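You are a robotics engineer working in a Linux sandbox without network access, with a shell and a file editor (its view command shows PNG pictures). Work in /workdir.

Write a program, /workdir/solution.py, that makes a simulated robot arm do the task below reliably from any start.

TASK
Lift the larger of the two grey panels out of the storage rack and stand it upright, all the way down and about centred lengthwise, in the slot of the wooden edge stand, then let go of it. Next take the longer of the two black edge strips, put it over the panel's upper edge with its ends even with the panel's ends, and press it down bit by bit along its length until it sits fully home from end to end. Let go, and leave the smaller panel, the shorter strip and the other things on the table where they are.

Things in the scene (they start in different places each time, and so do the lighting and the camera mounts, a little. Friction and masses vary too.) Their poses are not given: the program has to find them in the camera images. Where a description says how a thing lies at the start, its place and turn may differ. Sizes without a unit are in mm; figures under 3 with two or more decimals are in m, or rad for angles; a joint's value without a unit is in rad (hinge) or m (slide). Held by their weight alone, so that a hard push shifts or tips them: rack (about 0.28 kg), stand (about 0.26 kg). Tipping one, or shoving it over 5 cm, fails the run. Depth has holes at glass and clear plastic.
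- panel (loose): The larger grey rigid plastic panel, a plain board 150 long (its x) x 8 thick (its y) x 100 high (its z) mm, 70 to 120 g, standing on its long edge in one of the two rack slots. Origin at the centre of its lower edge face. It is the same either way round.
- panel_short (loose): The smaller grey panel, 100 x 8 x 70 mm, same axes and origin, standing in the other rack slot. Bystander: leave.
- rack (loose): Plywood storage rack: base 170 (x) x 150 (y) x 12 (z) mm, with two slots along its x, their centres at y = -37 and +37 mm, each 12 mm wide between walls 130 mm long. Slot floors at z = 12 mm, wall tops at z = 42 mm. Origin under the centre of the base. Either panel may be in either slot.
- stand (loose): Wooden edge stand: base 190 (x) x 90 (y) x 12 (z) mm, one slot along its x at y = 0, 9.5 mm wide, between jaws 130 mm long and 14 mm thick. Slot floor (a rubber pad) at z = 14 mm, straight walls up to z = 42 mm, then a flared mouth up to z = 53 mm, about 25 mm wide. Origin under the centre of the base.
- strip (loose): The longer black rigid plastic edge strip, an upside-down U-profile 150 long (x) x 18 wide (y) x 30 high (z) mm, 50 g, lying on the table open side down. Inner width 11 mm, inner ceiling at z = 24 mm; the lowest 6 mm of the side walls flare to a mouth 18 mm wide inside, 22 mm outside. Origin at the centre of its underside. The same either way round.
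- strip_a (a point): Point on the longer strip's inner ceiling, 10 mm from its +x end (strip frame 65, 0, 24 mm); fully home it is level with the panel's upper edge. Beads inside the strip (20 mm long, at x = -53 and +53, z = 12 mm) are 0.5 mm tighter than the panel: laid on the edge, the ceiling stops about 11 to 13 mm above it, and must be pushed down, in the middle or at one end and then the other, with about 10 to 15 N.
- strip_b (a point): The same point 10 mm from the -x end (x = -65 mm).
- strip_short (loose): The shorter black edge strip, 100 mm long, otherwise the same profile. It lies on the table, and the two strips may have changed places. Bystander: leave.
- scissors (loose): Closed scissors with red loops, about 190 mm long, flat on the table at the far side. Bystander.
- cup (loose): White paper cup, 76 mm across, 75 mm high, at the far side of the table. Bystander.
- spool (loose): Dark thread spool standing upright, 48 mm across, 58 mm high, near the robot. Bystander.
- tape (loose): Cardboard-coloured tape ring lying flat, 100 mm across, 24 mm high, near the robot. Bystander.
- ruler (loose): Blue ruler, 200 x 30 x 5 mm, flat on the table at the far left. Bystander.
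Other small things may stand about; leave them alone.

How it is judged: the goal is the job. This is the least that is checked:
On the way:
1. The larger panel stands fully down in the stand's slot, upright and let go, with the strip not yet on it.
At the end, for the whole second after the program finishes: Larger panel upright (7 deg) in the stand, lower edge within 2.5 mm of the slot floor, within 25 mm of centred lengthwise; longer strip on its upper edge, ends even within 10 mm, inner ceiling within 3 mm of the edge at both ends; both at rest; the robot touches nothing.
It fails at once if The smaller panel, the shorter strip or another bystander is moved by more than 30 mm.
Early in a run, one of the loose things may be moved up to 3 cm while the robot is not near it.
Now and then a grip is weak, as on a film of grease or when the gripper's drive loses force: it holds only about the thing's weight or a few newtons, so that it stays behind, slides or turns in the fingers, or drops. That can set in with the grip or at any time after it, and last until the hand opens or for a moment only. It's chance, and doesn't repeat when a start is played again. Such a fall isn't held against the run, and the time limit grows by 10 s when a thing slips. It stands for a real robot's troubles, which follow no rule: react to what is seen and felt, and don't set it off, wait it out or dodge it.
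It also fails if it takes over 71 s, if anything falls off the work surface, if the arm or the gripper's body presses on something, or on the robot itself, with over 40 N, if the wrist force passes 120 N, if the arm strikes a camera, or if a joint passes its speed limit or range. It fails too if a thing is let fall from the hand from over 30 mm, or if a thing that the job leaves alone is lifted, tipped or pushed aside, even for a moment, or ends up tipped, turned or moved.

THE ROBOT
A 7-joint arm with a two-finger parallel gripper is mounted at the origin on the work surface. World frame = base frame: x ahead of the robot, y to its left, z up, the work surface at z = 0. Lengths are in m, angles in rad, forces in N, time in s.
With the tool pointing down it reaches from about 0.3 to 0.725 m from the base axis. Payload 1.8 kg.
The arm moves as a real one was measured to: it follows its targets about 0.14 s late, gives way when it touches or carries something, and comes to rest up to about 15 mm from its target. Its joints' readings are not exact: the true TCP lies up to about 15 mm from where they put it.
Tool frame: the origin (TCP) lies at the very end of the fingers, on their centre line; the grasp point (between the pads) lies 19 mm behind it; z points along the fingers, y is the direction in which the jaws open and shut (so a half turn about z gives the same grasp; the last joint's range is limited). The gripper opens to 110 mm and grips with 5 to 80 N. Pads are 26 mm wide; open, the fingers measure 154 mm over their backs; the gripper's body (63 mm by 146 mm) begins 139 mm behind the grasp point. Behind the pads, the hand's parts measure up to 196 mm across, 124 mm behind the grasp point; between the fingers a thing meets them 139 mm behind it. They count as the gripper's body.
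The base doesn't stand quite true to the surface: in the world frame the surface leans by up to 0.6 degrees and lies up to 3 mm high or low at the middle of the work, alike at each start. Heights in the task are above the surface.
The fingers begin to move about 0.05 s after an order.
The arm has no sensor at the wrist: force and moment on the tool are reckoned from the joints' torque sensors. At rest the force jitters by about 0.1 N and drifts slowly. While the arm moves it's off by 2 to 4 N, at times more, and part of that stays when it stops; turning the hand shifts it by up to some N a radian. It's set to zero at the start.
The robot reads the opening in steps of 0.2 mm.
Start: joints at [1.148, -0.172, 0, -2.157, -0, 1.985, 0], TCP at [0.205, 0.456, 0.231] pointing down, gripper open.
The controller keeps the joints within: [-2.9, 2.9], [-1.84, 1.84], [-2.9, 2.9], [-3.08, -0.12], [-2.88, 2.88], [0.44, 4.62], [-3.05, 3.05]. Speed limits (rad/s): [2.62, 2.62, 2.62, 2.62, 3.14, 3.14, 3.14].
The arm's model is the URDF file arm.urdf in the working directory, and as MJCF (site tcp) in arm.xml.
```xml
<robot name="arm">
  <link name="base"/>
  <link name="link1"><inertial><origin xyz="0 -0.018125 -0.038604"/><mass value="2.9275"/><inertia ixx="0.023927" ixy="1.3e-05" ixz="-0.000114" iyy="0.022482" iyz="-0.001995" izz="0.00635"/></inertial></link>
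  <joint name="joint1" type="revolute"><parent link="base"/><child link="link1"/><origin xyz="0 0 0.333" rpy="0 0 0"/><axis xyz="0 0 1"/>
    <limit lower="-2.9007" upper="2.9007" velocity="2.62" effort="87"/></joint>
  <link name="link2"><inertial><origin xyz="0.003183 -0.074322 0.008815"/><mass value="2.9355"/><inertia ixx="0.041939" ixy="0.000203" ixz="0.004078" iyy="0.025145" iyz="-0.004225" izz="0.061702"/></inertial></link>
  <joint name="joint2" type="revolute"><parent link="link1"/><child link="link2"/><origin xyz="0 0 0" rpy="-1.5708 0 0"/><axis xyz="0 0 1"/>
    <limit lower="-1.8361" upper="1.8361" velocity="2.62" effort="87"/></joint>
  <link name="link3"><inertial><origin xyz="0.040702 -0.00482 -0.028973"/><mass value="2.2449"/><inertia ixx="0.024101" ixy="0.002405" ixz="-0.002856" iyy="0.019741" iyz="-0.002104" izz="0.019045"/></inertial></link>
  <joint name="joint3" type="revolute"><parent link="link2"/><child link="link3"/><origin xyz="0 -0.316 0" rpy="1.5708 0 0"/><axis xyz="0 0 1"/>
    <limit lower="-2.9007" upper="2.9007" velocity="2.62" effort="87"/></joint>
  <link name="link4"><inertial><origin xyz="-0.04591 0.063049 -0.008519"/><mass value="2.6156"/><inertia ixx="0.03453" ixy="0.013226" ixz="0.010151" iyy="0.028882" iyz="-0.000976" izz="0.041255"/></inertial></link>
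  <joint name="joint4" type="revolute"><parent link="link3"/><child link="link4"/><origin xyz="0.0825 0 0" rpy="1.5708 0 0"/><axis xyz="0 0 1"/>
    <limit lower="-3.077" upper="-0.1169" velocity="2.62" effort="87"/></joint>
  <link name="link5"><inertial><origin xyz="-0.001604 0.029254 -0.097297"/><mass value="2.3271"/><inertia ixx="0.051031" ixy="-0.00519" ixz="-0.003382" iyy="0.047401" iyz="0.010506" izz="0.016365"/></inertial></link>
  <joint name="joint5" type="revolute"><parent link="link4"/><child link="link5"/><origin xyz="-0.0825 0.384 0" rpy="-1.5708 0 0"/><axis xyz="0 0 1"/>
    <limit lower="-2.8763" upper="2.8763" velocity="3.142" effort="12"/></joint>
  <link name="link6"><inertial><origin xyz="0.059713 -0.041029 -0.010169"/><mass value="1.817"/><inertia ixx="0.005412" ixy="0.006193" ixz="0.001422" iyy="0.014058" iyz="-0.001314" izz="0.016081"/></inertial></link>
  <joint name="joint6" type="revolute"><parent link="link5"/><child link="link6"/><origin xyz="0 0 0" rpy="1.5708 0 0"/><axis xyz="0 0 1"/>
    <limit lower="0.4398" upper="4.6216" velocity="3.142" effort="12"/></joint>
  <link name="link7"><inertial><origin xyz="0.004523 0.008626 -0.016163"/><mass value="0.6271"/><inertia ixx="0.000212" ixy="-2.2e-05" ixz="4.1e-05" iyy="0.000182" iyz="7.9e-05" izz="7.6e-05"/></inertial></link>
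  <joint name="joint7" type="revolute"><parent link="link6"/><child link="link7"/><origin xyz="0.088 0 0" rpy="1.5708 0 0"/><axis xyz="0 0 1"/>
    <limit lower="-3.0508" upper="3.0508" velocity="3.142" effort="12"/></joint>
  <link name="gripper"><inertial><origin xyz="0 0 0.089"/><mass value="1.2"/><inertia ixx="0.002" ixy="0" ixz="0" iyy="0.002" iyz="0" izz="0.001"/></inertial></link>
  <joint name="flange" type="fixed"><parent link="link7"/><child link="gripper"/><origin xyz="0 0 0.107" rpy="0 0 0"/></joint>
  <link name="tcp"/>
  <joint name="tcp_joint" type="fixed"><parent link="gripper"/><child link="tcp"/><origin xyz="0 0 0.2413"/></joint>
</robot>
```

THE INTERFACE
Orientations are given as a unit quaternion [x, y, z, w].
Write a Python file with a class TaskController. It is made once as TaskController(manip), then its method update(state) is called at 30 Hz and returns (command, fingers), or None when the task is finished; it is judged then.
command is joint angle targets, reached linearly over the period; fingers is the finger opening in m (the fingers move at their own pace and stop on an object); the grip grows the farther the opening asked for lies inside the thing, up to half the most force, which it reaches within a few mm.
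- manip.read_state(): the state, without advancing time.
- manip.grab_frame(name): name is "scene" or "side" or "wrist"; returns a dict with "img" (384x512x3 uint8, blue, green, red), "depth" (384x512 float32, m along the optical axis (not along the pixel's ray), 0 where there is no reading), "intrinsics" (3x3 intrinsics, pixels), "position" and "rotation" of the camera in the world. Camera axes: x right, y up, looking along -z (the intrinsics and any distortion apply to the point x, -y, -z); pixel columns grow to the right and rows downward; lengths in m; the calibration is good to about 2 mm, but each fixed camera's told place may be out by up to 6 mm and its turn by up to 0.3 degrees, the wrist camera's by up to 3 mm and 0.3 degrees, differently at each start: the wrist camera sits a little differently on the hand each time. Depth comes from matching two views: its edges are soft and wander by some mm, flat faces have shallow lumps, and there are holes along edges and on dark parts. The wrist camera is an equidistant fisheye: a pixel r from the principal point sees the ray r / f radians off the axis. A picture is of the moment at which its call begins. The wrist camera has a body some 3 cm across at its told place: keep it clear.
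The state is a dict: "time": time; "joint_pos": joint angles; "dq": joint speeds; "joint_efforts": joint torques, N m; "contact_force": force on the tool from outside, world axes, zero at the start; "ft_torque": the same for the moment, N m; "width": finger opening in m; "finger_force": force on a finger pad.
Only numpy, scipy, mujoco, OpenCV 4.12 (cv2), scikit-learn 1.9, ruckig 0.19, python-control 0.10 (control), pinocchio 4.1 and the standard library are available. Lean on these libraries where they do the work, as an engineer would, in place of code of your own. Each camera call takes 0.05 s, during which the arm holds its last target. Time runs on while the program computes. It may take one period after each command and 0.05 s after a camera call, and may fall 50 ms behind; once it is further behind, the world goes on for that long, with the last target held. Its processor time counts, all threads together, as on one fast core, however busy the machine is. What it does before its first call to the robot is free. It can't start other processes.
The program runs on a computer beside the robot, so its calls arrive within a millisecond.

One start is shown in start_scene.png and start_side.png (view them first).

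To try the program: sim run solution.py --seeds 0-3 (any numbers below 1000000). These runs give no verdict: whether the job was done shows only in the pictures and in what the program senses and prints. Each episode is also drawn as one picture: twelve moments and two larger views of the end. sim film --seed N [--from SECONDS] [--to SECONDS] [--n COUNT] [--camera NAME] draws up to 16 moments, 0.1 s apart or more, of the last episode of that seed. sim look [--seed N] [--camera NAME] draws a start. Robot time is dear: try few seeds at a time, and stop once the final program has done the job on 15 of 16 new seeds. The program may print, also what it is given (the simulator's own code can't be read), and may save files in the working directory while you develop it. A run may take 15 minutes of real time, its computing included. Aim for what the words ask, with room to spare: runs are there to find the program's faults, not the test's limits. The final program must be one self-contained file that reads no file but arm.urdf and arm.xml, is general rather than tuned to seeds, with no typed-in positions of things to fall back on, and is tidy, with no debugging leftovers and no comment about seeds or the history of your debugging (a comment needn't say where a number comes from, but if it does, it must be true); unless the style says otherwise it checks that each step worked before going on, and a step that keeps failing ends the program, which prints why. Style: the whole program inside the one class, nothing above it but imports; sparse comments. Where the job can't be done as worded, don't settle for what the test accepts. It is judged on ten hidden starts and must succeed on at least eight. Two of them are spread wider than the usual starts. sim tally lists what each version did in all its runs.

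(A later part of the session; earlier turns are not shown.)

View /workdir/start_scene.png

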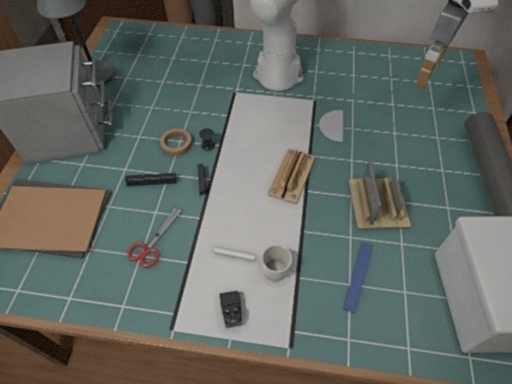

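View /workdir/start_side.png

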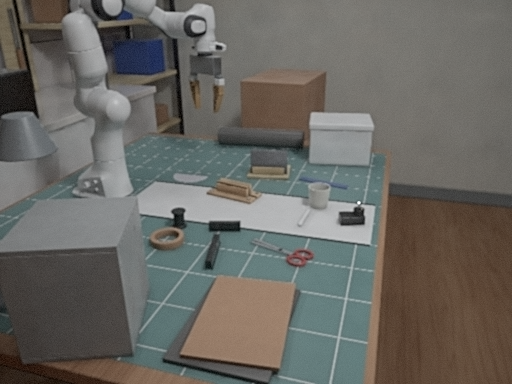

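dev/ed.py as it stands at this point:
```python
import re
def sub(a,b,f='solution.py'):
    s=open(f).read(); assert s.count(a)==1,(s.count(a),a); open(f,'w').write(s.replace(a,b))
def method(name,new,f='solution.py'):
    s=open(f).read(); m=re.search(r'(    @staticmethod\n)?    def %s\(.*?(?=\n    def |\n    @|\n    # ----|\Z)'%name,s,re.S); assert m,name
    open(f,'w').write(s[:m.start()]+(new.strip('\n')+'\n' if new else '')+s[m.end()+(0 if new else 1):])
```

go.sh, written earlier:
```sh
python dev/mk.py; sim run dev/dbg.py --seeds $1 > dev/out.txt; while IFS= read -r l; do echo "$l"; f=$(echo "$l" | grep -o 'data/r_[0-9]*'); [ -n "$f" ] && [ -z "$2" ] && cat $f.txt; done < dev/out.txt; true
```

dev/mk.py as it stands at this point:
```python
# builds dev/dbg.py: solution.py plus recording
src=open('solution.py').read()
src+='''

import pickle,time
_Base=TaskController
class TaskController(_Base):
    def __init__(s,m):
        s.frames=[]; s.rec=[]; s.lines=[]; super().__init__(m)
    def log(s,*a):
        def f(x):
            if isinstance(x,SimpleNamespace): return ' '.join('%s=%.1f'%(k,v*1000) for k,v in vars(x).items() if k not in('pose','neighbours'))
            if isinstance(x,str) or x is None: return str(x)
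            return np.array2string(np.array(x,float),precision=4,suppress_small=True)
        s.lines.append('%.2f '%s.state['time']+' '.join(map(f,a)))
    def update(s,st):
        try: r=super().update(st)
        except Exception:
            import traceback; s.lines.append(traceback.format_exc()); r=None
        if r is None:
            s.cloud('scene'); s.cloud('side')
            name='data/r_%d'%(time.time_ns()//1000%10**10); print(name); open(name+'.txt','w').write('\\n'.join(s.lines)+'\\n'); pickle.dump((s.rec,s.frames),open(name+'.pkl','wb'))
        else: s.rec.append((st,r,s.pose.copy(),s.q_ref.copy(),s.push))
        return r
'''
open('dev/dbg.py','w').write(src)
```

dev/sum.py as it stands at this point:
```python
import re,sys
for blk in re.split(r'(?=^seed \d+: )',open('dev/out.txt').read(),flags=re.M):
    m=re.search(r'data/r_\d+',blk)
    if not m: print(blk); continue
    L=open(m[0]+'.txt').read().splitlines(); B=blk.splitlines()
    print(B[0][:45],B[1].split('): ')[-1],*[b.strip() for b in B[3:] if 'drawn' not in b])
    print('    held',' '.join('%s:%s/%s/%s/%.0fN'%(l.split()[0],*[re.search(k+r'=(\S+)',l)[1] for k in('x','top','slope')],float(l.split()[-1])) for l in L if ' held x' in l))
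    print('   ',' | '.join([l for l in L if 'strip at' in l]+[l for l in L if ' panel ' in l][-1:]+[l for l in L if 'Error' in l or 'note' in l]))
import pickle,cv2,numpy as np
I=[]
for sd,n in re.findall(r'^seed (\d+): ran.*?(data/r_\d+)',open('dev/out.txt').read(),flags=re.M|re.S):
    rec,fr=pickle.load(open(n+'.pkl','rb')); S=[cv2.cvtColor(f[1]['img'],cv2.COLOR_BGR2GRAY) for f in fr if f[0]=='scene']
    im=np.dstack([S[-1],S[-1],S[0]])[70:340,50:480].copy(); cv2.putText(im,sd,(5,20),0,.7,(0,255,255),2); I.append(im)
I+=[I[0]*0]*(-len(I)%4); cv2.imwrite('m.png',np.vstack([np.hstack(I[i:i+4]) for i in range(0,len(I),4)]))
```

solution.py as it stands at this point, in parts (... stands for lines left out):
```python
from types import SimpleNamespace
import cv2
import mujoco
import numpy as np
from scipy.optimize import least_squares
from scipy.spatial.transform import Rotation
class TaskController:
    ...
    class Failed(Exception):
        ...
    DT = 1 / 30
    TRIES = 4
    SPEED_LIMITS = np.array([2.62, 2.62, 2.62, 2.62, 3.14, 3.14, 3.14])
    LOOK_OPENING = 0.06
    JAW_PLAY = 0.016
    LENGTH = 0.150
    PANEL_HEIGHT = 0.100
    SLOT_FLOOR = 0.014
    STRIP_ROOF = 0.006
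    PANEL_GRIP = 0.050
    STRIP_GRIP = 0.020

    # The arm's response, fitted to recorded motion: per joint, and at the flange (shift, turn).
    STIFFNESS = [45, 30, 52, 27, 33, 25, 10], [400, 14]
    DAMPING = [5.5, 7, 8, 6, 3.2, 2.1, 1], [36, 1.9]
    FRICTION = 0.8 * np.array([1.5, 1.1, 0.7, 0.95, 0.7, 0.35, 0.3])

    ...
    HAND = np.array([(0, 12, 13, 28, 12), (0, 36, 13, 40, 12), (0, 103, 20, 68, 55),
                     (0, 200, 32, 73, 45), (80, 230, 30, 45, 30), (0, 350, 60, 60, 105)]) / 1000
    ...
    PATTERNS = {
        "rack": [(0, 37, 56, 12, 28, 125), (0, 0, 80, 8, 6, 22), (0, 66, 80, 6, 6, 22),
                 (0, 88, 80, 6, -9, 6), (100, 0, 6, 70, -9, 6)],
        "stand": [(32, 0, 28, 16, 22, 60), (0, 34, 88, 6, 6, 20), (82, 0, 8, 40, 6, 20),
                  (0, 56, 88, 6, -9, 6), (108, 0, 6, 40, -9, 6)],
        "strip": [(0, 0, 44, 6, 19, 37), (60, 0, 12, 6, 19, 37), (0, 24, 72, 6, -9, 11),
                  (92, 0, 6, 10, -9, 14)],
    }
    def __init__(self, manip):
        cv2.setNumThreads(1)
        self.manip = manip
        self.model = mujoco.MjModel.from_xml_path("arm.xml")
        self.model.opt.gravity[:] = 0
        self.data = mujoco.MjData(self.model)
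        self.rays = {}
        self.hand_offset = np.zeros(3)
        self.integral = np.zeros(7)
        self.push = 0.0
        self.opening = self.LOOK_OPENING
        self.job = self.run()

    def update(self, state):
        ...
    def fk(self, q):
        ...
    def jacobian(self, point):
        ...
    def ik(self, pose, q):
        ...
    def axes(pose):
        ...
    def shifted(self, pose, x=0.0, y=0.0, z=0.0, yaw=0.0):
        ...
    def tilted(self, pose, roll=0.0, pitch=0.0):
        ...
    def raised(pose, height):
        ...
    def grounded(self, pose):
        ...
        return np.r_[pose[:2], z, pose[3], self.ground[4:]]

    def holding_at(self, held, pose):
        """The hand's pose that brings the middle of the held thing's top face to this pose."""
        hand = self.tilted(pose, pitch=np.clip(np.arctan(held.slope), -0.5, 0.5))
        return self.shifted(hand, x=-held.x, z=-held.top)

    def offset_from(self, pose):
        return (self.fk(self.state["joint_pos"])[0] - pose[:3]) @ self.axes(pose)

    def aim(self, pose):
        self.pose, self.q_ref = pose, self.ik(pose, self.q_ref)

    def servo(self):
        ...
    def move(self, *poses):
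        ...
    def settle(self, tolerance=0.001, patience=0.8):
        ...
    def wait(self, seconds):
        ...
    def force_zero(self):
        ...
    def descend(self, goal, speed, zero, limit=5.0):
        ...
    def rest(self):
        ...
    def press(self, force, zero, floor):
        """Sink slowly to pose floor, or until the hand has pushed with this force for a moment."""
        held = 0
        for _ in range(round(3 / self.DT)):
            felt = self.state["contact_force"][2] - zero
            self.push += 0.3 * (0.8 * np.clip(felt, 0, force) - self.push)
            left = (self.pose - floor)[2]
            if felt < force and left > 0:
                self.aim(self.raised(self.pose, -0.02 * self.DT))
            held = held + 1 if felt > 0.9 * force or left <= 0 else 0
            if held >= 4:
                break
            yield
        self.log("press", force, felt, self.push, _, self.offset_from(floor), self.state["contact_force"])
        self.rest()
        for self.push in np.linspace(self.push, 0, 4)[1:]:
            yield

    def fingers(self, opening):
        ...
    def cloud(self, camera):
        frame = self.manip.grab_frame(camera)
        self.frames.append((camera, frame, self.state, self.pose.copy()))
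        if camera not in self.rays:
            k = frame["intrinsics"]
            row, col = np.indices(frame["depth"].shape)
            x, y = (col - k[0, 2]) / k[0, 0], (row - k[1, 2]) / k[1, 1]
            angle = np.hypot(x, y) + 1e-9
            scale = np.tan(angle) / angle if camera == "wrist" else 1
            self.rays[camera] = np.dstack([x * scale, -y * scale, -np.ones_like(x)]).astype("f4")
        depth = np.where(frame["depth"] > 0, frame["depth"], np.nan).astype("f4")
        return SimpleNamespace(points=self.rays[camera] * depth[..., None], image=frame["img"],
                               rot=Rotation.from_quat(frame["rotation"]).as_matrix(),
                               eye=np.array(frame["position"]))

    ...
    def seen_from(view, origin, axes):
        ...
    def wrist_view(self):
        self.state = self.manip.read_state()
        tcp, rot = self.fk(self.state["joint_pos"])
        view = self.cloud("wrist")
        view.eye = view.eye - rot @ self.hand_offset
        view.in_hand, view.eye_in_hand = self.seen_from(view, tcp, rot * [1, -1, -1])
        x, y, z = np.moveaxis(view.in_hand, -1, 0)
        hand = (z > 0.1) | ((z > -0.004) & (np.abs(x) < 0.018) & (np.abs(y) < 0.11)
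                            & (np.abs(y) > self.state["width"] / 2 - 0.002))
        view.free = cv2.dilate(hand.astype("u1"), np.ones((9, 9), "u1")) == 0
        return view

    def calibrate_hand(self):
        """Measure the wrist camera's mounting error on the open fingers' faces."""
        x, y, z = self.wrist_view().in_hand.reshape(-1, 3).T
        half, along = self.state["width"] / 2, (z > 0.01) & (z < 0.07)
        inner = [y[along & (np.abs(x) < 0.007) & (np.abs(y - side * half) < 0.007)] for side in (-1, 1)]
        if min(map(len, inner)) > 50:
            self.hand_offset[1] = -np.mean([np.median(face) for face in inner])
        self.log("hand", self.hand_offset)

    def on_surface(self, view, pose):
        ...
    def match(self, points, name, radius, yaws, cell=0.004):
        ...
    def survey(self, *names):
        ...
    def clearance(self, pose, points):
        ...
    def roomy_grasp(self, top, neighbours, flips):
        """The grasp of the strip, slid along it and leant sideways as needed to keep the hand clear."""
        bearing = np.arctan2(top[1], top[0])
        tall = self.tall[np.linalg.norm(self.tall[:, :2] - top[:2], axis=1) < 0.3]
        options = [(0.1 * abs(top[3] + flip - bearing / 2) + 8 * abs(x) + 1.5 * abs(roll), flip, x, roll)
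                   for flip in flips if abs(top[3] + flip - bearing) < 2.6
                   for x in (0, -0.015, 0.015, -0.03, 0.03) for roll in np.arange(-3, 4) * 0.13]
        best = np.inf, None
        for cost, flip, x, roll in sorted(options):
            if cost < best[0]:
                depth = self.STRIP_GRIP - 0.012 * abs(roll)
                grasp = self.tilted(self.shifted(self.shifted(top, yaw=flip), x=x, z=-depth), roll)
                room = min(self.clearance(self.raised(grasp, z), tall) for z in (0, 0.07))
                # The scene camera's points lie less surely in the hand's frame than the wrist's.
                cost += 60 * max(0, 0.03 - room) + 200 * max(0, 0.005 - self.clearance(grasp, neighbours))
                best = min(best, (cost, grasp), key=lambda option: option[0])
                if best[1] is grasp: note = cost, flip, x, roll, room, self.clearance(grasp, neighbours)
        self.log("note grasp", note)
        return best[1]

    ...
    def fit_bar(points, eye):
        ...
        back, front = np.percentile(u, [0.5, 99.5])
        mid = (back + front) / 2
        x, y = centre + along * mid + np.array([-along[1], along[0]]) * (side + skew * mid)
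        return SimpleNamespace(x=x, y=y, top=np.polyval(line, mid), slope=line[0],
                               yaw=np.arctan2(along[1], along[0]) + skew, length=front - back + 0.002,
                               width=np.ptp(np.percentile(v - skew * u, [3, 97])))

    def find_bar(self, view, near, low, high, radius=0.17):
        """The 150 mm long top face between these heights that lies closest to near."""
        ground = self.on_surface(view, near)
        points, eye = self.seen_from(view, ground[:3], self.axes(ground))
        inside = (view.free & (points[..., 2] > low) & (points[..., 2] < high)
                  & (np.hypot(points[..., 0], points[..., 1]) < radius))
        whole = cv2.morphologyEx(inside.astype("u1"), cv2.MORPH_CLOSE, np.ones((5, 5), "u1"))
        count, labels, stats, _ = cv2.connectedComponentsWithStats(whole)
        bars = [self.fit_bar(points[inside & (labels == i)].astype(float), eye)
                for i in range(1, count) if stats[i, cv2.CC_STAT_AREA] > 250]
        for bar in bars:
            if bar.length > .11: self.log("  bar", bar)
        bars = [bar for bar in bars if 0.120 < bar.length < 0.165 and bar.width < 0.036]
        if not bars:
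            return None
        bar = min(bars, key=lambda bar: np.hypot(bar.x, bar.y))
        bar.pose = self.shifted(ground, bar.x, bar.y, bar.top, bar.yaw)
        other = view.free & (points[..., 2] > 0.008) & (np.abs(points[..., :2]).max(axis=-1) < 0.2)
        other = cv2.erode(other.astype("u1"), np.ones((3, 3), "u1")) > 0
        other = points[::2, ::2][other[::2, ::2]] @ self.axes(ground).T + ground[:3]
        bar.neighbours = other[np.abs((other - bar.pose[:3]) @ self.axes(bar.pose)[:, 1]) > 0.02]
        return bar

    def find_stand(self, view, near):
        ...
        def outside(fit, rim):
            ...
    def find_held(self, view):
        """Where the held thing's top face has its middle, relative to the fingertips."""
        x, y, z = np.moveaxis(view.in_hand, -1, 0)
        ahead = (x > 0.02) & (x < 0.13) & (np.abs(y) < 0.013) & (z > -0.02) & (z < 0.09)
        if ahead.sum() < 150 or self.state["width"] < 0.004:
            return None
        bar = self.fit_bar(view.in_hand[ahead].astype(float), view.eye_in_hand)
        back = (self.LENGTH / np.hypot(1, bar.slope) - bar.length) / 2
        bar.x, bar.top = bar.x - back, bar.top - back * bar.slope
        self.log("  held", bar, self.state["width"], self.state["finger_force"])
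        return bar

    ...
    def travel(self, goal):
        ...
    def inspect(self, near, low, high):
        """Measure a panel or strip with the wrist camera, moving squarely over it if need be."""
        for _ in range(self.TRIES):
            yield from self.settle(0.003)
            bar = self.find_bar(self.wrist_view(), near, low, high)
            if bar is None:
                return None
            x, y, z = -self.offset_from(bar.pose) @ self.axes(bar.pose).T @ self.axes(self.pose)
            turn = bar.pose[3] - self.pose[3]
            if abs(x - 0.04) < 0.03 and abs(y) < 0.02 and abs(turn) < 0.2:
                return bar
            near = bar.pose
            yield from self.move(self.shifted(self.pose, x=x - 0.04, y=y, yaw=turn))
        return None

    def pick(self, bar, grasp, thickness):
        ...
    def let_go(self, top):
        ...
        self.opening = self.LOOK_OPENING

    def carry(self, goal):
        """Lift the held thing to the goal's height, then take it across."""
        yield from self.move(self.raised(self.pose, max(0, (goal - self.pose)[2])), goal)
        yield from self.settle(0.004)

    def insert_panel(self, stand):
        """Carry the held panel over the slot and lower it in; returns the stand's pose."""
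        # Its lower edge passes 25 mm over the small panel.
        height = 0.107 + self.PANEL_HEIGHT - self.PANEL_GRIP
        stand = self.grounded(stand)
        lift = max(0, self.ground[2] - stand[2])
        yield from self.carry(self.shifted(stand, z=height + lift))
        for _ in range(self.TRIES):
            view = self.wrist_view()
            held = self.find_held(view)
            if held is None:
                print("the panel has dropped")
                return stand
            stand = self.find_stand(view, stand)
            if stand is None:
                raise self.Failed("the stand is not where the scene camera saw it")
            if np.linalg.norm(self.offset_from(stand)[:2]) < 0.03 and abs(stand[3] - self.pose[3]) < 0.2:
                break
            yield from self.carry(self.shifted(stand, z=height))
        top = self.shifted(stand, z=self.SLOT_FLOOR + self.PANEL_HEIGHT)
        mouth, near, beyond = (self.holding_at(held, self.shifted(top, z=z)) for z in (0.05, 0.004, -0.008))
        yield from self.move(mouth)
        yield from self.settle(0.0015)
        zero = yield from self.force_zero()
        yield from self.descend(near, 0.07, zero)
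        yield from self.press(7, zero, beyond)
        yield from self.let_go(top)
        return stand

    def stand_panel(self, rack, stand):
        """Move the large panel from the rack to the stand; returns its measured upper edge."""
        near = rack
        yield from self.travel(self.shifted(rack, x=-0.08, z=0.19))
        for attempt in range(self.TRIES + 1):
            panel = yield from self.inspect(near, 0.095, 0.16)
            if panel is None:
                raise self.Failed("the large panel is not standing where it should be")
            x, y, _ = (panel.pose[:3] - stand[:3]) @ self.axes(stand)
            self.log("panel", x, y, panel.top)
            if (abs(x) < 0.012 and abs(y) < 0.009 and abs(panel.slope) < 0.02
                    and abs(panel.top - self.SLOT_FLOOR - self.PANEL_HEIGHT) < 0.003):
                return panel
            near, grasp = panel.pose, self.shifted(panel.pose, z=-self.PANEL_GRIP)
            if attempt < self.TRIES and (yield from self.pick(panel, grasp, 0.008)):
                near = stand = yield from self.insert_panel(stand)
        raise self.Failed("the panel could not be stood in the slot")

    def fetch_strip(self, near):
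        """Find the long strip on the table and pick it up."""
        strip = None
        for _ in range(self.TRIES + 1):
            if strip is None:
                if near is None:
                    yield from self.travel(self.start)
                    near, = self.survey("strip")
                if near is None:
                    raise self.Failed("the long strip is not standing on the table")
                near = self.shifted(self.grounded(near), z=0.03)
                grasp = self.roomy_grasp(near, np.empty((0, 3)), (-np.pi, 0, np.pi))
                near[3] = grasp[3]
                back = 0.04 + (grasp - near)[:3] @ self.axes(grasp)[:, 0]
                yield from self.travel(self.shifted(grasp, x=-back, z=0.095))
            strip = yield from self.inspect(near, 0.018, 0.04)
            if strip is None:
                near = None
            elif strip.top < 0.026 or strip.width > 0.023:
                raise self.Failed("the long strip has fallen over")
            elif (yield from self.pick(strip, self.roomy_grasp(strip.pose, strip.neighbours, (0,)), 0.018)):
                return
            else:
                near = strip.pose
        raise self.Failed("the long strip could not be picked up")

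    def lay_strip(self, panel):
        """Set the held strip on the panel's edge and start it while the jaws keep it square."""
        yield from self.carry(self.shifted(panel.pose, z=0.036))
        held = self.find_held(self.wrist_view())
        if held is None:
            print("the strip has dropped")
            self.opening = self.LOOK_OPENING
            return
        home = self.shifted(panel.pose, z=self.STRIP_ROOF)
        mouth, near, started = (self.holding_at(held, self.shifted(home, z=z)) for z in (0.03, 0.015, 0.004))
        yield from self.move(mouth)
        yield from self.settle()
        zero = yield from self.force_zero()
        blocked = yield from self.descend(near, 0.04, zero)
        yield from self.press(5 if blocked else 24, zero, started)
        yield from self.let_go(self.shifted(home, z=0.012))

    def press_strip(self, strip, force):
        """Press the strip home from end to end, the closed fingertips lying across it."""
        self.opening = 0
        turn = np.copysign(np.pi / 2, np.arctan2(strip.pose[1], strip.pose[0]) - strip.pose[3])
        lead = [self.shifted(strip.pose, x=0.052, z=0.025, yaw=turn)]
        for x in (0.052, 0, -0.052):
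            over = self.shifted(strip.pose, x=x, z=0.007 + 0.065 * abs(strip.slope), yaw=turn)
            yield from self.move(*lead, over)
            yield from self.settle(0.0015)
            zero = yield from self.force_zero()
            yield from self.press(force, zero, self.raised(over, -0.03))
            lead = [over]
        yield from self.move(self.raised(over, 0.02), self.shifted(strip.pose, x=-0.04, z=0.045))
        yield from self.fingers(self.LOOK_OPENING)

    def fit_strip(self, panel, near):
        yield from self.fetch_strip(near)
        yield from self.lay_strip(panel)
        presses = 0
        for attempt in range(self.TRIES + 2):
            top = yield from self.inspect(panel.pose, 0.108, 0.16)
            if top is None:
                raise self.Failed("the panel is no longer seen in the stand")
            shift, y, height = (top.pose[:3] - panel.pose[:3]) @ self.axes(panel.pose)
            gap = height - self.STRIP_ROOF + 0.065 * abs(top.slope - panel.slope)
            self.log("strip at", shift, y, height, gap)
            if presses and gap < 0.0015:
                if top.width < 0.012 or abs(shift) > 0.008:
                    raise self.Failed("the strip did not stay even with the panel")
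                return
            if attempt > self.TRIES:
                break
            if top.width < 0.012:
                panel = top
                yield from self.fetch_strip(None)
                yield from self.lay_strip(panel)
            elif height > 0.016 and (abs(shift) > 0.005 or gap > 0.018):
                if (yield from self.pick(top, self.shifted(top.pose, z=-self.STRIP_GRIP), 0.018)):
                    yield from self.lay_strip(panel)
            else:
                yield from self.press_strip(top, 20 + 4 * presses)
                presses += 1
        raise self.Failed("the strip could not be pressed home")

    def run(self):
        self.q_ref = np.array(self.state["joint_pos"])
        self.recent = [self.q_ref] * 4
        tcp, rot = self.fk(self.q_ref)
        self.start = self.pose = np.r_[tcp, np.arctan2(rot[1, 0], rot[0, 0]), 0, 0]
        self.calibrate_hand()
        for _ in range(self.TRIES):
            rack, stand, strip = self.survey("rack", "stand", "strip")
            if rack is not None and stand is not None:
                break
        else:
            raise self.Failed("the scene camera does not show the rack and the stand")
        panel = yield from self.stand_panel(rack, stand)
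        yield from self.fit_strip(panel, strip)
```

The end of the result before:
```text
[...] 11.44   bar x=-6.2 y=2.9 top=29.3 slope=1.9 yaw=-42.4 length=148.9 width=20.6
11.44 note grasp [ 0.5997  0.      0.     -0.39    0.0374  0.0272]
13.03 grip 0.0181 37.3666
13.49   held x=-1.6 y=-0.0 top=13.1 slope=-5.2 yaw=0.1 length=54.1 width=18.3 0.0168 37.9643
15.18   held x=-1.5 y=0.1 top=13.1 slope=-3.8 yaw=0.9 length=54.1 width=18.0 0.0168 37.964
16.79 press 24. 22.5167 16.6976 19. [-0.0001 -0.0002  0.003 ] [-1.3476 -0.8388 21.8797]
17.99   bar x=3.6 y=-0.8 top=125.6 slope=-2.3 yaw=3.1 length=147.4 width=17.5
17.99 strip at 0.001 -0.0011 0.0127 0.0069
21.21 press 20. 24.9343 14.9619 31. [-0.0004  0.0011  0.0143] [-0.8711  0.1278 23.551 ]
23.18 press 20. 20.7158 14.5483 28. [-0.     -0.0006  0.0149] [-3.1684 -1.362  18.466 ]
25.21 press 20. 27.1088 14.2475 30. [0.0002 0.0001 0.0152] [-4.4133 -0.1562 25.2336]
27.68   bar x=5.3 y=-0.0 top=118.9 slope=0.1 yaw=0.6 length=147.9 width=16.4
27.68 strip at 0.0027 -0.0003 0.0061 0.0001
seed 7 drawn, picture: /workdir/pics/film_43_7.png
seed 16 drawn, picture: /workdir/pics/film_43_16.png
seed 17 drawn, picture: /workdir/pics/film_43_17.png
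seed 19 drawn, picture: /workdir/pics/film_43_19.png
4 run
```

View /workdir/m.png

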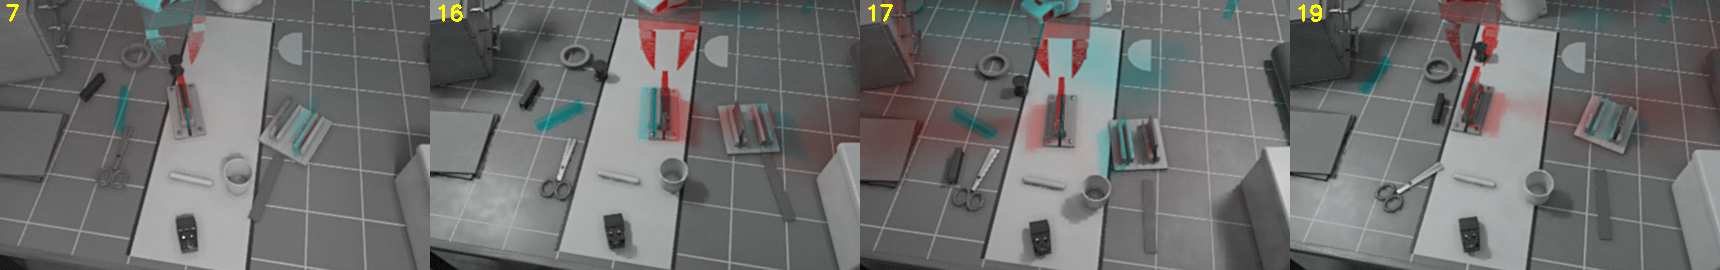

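```bash
cd /workdir; cat > dev/e5.py <<'E'
from ed import *
import re
s=open('solution.py').read()
s=s.replace('''        for bar in bars:
            if bar.length > .11: self.log("  bar", bar)
''','')
s=''.join(l for l in s.splitlines(True) if 'self.log(' not in l and 'self.frames' not in l and 'note = ' not in l)
open('solution.py','w').write(s)
sub(', image=frame["img"],\n                               rot=Rotation.from_quat(frame["rotation"]).as_matrix(),\n                               eye=np.array(frame["position"]))',', eye=np.array(frame["position"]),\n                               rot=Rotation.from_quat(frame["rotation"]).as_matrix())')
sub('''        for self.push in np.linspace(self.push, 0, 4)[1:]:
            yield''','''        for push in np.linspace(self.push, 0, 4)[1:]:
            self.push = push
            yield''')
sub("self.hand_offset = np.zeros(3)","self.camera_shift = 0.0")
sub("view.eye = view.eye - rot @ self.hand_offset","view.eye = view.eye + rot[:, 1] * self.camera_shift")
sub("self.hand_offset[1] = -np.mean(","self.camera_shift = np.mean(")
sub("wrist camera's mounting error on","wrist camera's sideways mounting error on")
sub("(0, -0.015, 0.015, -0.03, 0.03)","(0, -0.015, 0.015, -0.03)")
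sub("if 0.120 < bar.length < 0.165 and bar.width < 0.036]","if 0.115 < bar.length < 0.165 and bar.width < 0.028\n                and np.hypot(bar.x, bar.y) < 0.11]")
sub("def find_bar(self, view, near, low, high, radius=0.17):","def find_bar(self, view, near, low, high):")
sub("points[..., 1]) < radius))","points[..., 1]) < 0.19))")
sub("The 150 mm long top face between these heights that lies closest to near.","The long top face between these heights that lies closest to near, or None.")
sub('''            x, y, z = -self.offset_from(bar.pose) @ self.axes(bar.pose).T @ self.axes(self.pose)
''','''            x, y, _ = self.relative(bar.pose, self.pose)
''')
sub('''                return bar
            near = bar.pose''','''                return bar if abs(bar.length - self.LENGTH) < 0.012 else None
            near = bar.pose''')
sub('''    def offset_from(''','''    def relative(self, pose, frame):
        return (pose[:3] - frame[:3]) @ self.axes(frame)

    def offset_from(''')
sub('''        return (self.fk(self.state["joint_pos"])[0] - pose[:3]) @ self.axes(pose)''','''        return self.relative(self.fk(self.state["joint_pos"])[0], pose)''')
method('insert_panel','''
    def insert_panel(self, stand):
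        """Carry the held panel over the slot and lower it in; returns the stand's pose."""
        height = self.CARRY + self.PANEL_HEIGHT - self.PANEL_GRIP
        stand = self.grounded(stand)
        yield from self.carry(self.shifted(stand, z=height + max(0, self.ground[2] - stand[2])))
        for _ in range(self.TRIES):
            view = self.wrist_view()
            held = self.find_held(view)
            if held is None:
                print("the panel has dropped")
                yield from self.fingers(self.LOOK_OPENING)
                return stand
            stand = self.find_stand(view, stand)
            if stand is None:
                raise self.Failed("the stand is not where the scene camera saw it")
            if np.hypot(*self.offset_from(stand)[:2]) < 0.03 and abs(stand[3] - self.pose[3]) < 0.2:
                break
            yield from self.carry(self.shifted(stand, z=height))
        else:
            raise self.Failed("the hand could not be lined up with the stand")
        top = self.shifted(stand, z=self.SLOT_FLOOR + self.PANEL_HEIGHT)
        mouth, near, beyond = (self.holding_at(held, self.shifted(top, z=z))
                               for z in (0.05, 0.004, -0.008))
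        yield from self.move(mouth)
        yield from self.settle(0.0015)
        zero = yield from self.force_zero()
        yield from self.descend(near, 0.07, zero)
        yield from self.press(7, zero, beyond)
        yield from self.let_go(top)
        return stand
''')
sub("    PANEL_GRIP = 0.050\n","    CARRY = 0.107  # the carried panel's lower edge: 25 mm over the small panel in the rack\n    PANEL_GRIP = 0.050\n")
method('stand_panel','''
    def stand_panel(self, rack, stand):
        """Move the large panel from the rack to the stand; returns it as measured there."""
        near = None
        for attempt in range(self.TRIES + 1):
            panel = None if near is None else (yield from self.inspect(near, 0.095, 0.16))
            if panel is None:
                yield from self.travel(self.shifted(rack, x=-0.08, z=0.19))
                panel = yield from self.inspect(rack, 0.095, 0.16)
            if panel is None:
                raise self.Failed("the large panel is standing neither in the rack nor in the stand")
            if np.hypot(*self.relative(panel.pose, stand)[:2]) < 0.04:
                panel.stand = self.find_stand(self.wrist_view(), stand)
                if panel.stand is not None and self.is_seated(panel):
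                    return panel
            near, grasp = panel.pose, self.shifted(panel.pose, z=-self.PANEL_GRIP)
            if attempt < self.TRIES and (yield from self.pick(panel, grasp, self.PANEL_WIDTH)):
                near = stand = yield from self.insert_panel(stand)
        raise self.Failed("the panel could not be stood in the slot")

    def is_seated(self, panel):
        x, y, _ = self.relative(panel.pose, panel.stand)
        return (abs(x) < 0.01 and abs(y) < 0.009 and abs(panel.slope) < 0.02
                and abs(panel.top - self.SLOT_FLOOR - self.PANEL_HEIGHT) < 0.003)
''')
sub("    SLOT_FLOOR = 0.014\n","    PANEL_WIDTH = 0.008\n    SLOT_FLOOR = 0.014\n    STRIP_HEIGHT = 0.030\n    STRIP_WIDTH = 0.018\n")
method('fetch_strip','''
    def fetch_strip(self, near):
        """Find the long strip on the table and pick it up; near is its rough pose, if known."""
        strip = None
        for _ in range(self.TRIES + 1):
            if near is None:
                yield from self.travel(self.start)
                near, = self.survey("strip")
                if near is None:
                    raise self.Failed("the long strip is not standing on the table")
            if strip is None:
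                near = self.shifted(self.grounded(near), z=self.STRIP_HEIGHT)
                grasp = self.roomy_grasp(near, np.empty((0, 3)), (-np.pi, 0, np.pi))
                near[3] = grasp[3]
                x = self.relative(near, grasp)[0]
                yield from self.travel(self.shifted(grasp, x=x - 0.04, z=0.095))
            strip = yield from self.inspect(near, 0.0255, 0.04)
            near = strip and strip.pose
            if strip:
                grasp = self.roomy_grasp(strip.pose, strip.neighbours, (0,))
                if (yield from self.pick(strip, grasp, self.STRIP_WIDTH)):
                    return
        raise self.Failed("the long strip could not be found upright and picked up")
''')
method('lay_strip','''
    def lay_strip(self, panel):
        """Set the held strip on the panel's edge and start it while the jaws keep it square."""
        yield from self.carry(self.shifted(panel.pose, z=0.036))
        view = self.wrist_view()
        held = self.find_held(view)
        if held is None:
            print("the strip has dropped")
            yield from self.fingers(self.LOOK_OPENING)
            return
        # The strip hides the panel, so the stand's base must show whether it has been moved.
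        stand = self.find_stand(view, panel.stand)
        if stand is None:
            raise self.Failed("the stand is no longer where it was")
        turn = stand[3] - panel.stand[3]
        if np.hypot(*self.relative(stand, panel.stand)[:2]) > 0.003 or abs(turn) > 0.035:
            print("the stand has been moved; following it")
            place = self.relative(panel.pose, panel.stand)
            panel.pose = self.shifted(stand, *place, yaw=panel.pose[3] - panel.stand[3])
            panel.stand = stand
        home = self.shifted(panel.pose, z=self.STRIP_ROOF)
        mouth, near, started = (self.holding_at(held, self.shifted(home, z=z))
                                for z in (0.03, 0.015, 0.005))
        yield from self.move(mouth)
        yield from self.settle()
        zero = yield from self.force_zero()
        blocked = yield from self.descend(near, 0.04, zero)
        yield from self.press(5 if blocked else 24, zero, started)
        yield from self.let_go(self.shifted(home, z=0.012))
''')
method('press_strip','''
    def press_strip(self, strip, places, force):
        """Press the strip down at these places along it, the closed fingertips lying across it."""
        self.opening = 0
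        turn = np.copysign(np.pi / 2, np.arctan2(strip.pose[1], strip.pose[0]) - strip.pose[3])
        via = self.shifted(strip.pose, x=places[0], z=0.025, yaw=turn)
        for x in places:
            over = self.shifted(strip.pose, x=x, z=0.007 + 0.065 * abs(strip.slope), yaw=turn)
            yield from self.move(via, over)
            yield from self.settle(0.0015)
            zero = yield from self.force_zero()
            yield from self.press(force, zero, self.raised(over, -0.03))
            via = over
        yield from self.move(self.raised(via, 0.02), self.shifted(strip.pose, x=-0.04, z=0.045))
        yield from self.fingers(self.LOOK_OPENING)
''')
method('fit_strip','''
    def fit_strip(self, panel, near):
        """Put the long strip on the panel and press it until both its ends are seen to be home."""
        yield from self.fetch_strip(near)
        yield from self.lay_strip(panel)
        passes = 0
        for attempt in range(self.TRIES + 1):
            top = yield from self.inspect(panel.pose, 0.105, 0.16)
            if top is None:
                raise self.Failed("the panel is no longer seen in the stand")
            shift, _, height = self.relative(top.pose, panel.pose)
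            gap = height - self.STRIP_ROOF + 0.065 * abs(top.slope - panel.slope)
            bare = top.width < 0.012
            if passes and gap < 0.0015 and not bare:
                if abs(shift) > 0.008:
                    raise self.Failed(f"the strip is home, but {shift * 1000:.0f} mm off lengthwise")
                print(f"strip home: gap {gap * 1000:.1f} mm, ends off by {shift * 1000:.1f} mm")
                return
            if attempt == self.TRIES:
                break
            if bare:
                panel.pose = top.pose
                panel.stand = self.find_stand(self.wrist_view(), panel.stand)
                if panel.stand is None:
                    raise self.Failed("the stand is no longer where it was")
                yield from self.fetch_strip(None)
                yield from self.lay_strip(panel)
            elif height > 0.017 and (abs(shift) > 0.005 or gap > 0.018):
                grasp = self.shifted(top.pose, z=-self.STRIP_GRIP)
                if (yield from self.pick(top, grasp, self.STRIP_WIDTH)):
                    yield from self.lay_strip(panel)
            else:
                # Pressing one end of a strip that still rides high would make it creep lengthwise.
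                places = [0] * int(gap > 0.008) + [0.052, 0, -0.052]
                yield from self.press_strip(top, places, 18 + 4 * passes)
                passes += 1
        raise self.Failed("the strip could not be pressed home")
''')
E
python dev/e5.py
cat > dev/mk.py <<'E'
# builds dev/dbg.py: solution.py plus recording (and optional fault injection from dev/inject.py)
import sys
src=open('solution.py').read()
src+='''

import pickle,time
_Base=TaskController
class _M:
    def __init__(s,m,c): s.m=m; s.c=c; s.read_state=m and m.read_state
    def grab_frame(s,n):
        f=s.m.grab_frame(n); s.c.frames.append((n,f,s.c.state,getattr(s.c,'pose',None))); return f
class TaskController(_Base):
    def __init__(s,m):
        s.frames=[]; s.rec=[]; s.lines=[]; super().__init__(_M(m,s))
    def log(s,*a):
        def f(x):
            if isinstance(x,SimpleNamespace): return ' '.join('%s=%.1f'%(k,v*1000) for k,v in vars(x).items() if np.ndim(v)==0 and v is not None)
            if isinstance(x,str) or x is None: return str(x)
            return np.array2string(np.array(x,float),precision=4,suppress_small=True)
        s.lines.append('%.2f '%s.state['time']+' '.join(map(f,a)))
    def find_bar(s,*a):
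        r=super().find_bar(*a); s.log('bar',r); return r
    def find_held(s,v):
        r=super().find_held(v); s.log('held',r,s.state['width'],s.state['finger_force']); return r
    def find_stand(s,v,n):
        r=super().find_stand(v,n); s.log('stand',None if r is None else np.r_[s.relative(r,n),r[3]-n[3]]); return r
    def is_seated(s,p):
        s.log('panel',s.relative(p.pose,p.stand)); s.p=p; return super().is_seated(p)
    def press_strip(s,t,*a):
        s.log('strip at',s.relative(t.pose,s.p.pose)); yield from super().press_strip(t,*a)
    def press(s,f,z,fl):
        yield from super().press(f,z,fl); s.log('press',f,max(r[0]['contact_force'][2] for r in s.rec[-10:])-z,s.offset_from(fl))
    def roomy_grasp(s,t,n,fl):
        g=super().roomy_grasp(t,n,fl); s.log('grasp',s.relative(g,t),g[3:]-t[3:],s.clearance(g,s.tall),s.clearance(g,n)); return g
    def update(s,st):
        try: r=super().update(st)
        except Exception:
            import traceback; s.lines.append(traceback.format_exc()); r=None
        if r is None:
            s.cloud('scene'); s.cloud('side')
            name='data/r_%d'%(time.time_ns()//1000%10**10); print(name); open(name+'.txt','w').write('\\n'.join(s.lines)+'\\n'); pickle.dump((s.rec,s.frames),open(name+'.pkl','wb'))
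        else: s.rec.append((st,r,s.pose.copy(),s.q_ref.copy(),s.push))
        return r
'''
import os
if os.environ.get('INJ'): src+=open(os.environ['INJ']).read()
open('dev/dbg.py','w').write(src)
E
sed -i "s/or 'note' in l/or ' stand ' in l/" dev/sum.py
time bash dev/go.sh 22-33 q >/dev/null; python dev/sum.py
```

View /workdir/m.png

```text

seed 22: ran (29.12 s, 0.57 s of it while the {'wrist_N': 24.56, 'joint_speed': 0.57} strip home: gap 0.2 mm, ends off by 1.3 mm done data/r_3695697646
    held 4.67:-0.4/49.2/-2.8/40N 6.32:-0.4/49.0/0.1/40N 13.48:0.8/19.0/0.7/40N 15.23:0.9/19.1/-0.0/40N
    18.22 strip at [0.0004 0.0002 0.012 ] | 9.65 panel [-0.0002  0.0002  0.1128] | 6.32 stand [ 0.0027  0.011   0.0028 -0.0427] | 9.65 stand [ 0.0006  0.0001  0.0005 -0.0075] | 15.23 stand [-0.0001  0.0003 -0.0006  0.0001]
seed 23: ran (29.42 s, 0.54 s of it while the {'wrist_N': 22.21, 'joint_speed': 0.56} strip home: gap 0.2 mm, ends off by 1.5 mm done data/r_3690367151
    held 4.71:0.2/49.3/1.0/40N 6.03:0.1/49.4/0.0/40N 13.19:-0.3/19.2/1.6/40N 15.21:-0.3/19.2/0.3/40N
    18.06 strip at [ 0.0006 -0.0001  0.0119] | 9.36 panel [ 0.0001 -0.      0.1127] | 6.03 stand [ 0.0134 -0.      0.0006  0.0086] | 9.36 stand [ 0.0001  0.0001  0.0003 -0.0029] | 15.21 stand [-0.0004 -0.0002 -0.0004  0.0026]
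seed 24: ran (29.19 s, 0.56 s of it while the {'wrist_N': 25.11, 'joint_speed': 0.56} strip home: gap 0.2 mm, ends off by 1.1 mm done data/r_3694455351
    held 4.59:0.1/49.4/-5.0/40N 6.41:0.1/49.2/-1.8/40N 7.16:0.1/49.2/-0.1/40N 13.86:-0.5/19.2/-0.3/40N 15.31:-0.5/19.4/-2.9/40N
    18.26 strip at [ 0.0006 -0.      0.0117] | 10.43 panel [0.0002 0.0007 0.1127] | 6.41 stand [ 0.0394  0.0126  0.0049 -0.0054] | 7.16 stand [ 0.0009  0.0006 -0.0005  0.0054] | 10.43 stand [-0.0005 -0.0001  0.0006  0.0016] | 15.31 stand [ 0.0004  0.0001 -0.0006 -0.0037]
seed 25: ran (29.05 s, 0.58 s of it while the {'wrist_N': 24.94, 'joint_speed': 0.56} strip home: gap 0.2 mm, ends off by 3.4 mm done data/r_3693430439
    held 4.82:-0.4/49.2/-2.4/40N 6.50:-0.4/49.2/-3.0/40N 13.68:-1.0/19.4/-1.4/40N 14.97:-1.7/19.5/-3.3/40N
    17.95 strip at [0.002  0.     0.0119] | 9.87 panel [0.001  0.0007 0.113 ] | 6.50 stand [ 0.0168  0.0017  0.0026 -0.0254] | 9.87 stand [ 0.0007 -0.      0.0002 -0.0044] | 14.97 stand [ 0.0001  0.0003 -0.0005  0.0002]
seed 26: ran (29.42 s, 0.68 s of it while the {'wrist_N': 27.65, 'joint_speed': 0.56} strip home: gap 0.1 mm, ends off by 1.5 mm done data/r_3750738107
    held 4.78:0.2/49.4/-4.1/40N 6.72:0.2/49.5/-4.7/40N 13.72:-0.3/19.5/-3.2/40N 15.38:-0.6/19.5/-1.2/40N
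    18.29 strip at [0.0006 0.0001 0.0113] | 9.99 panel [-0.0001  0.0007  0.1127] | 6.72 stand [-0.0135  0.001   0.0053  0.0326] | 9.99 stand [ 0.     -0.0007  0.0005  0.0014] | 15.38 stand [ 0.      0.0007 -0.0004 -0.0035]
seed 27: ran (29.26 s, 0.51 s of it while the {'wrist_N': 23.11, 'joint_speed': 0.58} strip home: gap 0.1 mm, ends off by 1.3 mm done data/r_3749203835
    held 5.24:1.9/50.1/-6.1/40N 7.59:2.4/50.1/-4.6/40N 14.26:0.3/19.4/-2.3/40N 15.64:0.2/19.4/-2.2/40N
    18.59 strip at [0.0003 0.0007 0.0113] | 10.86 panel [ 0.     -0.0002  0.1131] | 7.59 stand [ 0.0206 -0.0205  0.0044  0.0048] | 10.86 stand [-0.0001 -0.0007  0.0002  0.0023] | 15.64 stand [ 0.0005  0.0005 -0.0005 -0.0026]
seed 28: ran (28.12 s, 0.63 s of it while the {'wrist_N': 24.67, 'joint_speed': 0.56} strip home: gap 0.0 mm, ends off by 1.3 mm done data/r_3749281929
    held 4.77:-0.4/48.8/-0.7/40N 6.18:0.1/48.9/-4.3/40N 12.92:0.2/18.6/1.9/40N 14.23:0.2/18.8/-1.3/40N
    17.18 strip at [0.     0.0002 0.012 ] | 9.55 panel [ 0.0008 -0.0005  0.1128] | 6.18 stand [ 0.0019 -0.0096 -0.0014  0.0377] | 9.55 stand [ 0.0002  0.0004  0.0006 -0.0019] | 14.23 stand [ 0.0002 -0.     -0.0007  0.001 ]
seed 29: ran (31.72 s, 0.68 s of it while the {'wrist_N': 23.12, 'joint_speed': 0.56} strip home: gap 0.2 mm, ends off by 1.1 mm done data/r_3759268478
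    held 4.78:-0.4/49.1/-2.8/40N 6.97:-0.4/49.2/-3.7/40N 7.72:-0.4/48.9/1.5/40N 15.15:0.9/18.9/-0.3/40N 17.17:0.8/18.9/0.7/40N
    20.08 strip at [0.0013 0.0004 0.0129] | 11.08 panel [0.0009 0.0004 0.1124] | 6.97 stand [ 0.0362 -0.0037  0.0071  0.0422] | 7.72 stand [ 0.001   0.0002 -0.0004 -0.0074] | 11.08 stand [-0.0002  0.      0.0004  0.0027] | 17.17 stand [ 0.0002  0.0001 -0.0005 -0.0026]
seed 30: ran (28.5 s, 0.62 s of it while the  {'wrist_N': 24.81, 'joint_speed': 0.56} strip home: gap 0.2 mm, ends off by 1.9 mm done data/r_3807207742
    held 4.75:0.2/49.2/-5.2/40N 6.37:0.1/49.0/-1.0/40N 13.10:0.3/18.9/0.4/40N 14.55:0.3/19.0/1.1/40N
    17.60 strip at [0.0006 0.0002 0.0122] | 9.63 panel [0.0001 0.0005 0.1127] | 6.37 stand [ 0.0093  0.0029  0.0018 -0.0237] | 9.63 stand [-0.0001 -0.      0.0004  0.0043] | 14.55 stand [-0.0003  0.     -0.0006  0.0007]
seed 31: ran (30.06 s, 0.62 s of it while the {'wrist_N': 21.72, 'joint_speed': 0.56} strip home: gap 0.0 mm, ends off by 3.1 mm done data/r_3807109908
    held 4.86:0.7/49.3/-0.1/22N 6.67:0.8/49.5/-2.0/22N 14.19:-0.6/19.1/-1.0/40N 15.61:-0.9/19.2/-0.8/40N
    18.56 strip at [0.0014 0.0002 0.012 ] | 10.14 panel [-0.0001 -0.0004  0.1126] | 6.67 stand [0.0154 0.0054 0.0028 0.0056] | 10.14 stand [ 0.001  -0.0002  0.0004 -0.0028] | 15.61 stand [-0.0007  0.0003 -0.0006  0.006 ]
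seed 32: ran (28.63 s, 0.62 s of it while the {'wrist_N': 24.69, 'joint_speed': 0.56} strip home: gap 0.2 mm, ends off by 2.0 mm done data/r_3808016795
    held 4.72:0.7/49.1/-1.0/40N 6.20:0.7/49.2/-1.6/40N 12.97:-1.1/18.8/2.1/40N 14.42:-1.1/18.8/1.9/40N
    17.27 strip at [0.0011 0.0003 0.0124] | 9.57 panel [-0.0003  0.0004  0.1126] | 6.20 stand [ 0.0139 -0.0187  0.0027  0.0336] | 9.57 stand [ 0.0008 -0.0003  0.0004  0.0002] | 14.42 stand [-0.0007  0.0002 -0.0004 -0.003 ]
seed 33: ran (33.95 s, 0.55 s of it while the {'wrist_N': 21.95, 'joint_speed': 0.57} strip home: gap 0.1 mm, ends off by 0.6 mm done data/r_3829999973 12 run
    held 4.98:1.3/49.7/-0.5/40N 7.10:1.3/49.7/1.3/40N 7.82:1.3/49.8/-1.2/40N 14.78:0.3/19.2/0.6/20N 16.27:0.1/19.2/2.3/20N
    19.18 strip at [ 0.     -0.0002  0.0186] | 11.15 panel [-0.      0.0006  0.1129] | 7.10 stand [ 0.0299  0.0119  0.005  -0.0002] | 7.82 stand [ 0.0008  0.0006 -0.0003  0.0037] | 11.15 stand [-0.0001 -0.0007  0.0004 -0.0007] | 16.27 stand [ 0.0002  0.0006 -0.0005  0.0021]

real	3m16.007s
user	0m0.268s
sys	0m0.109s
```

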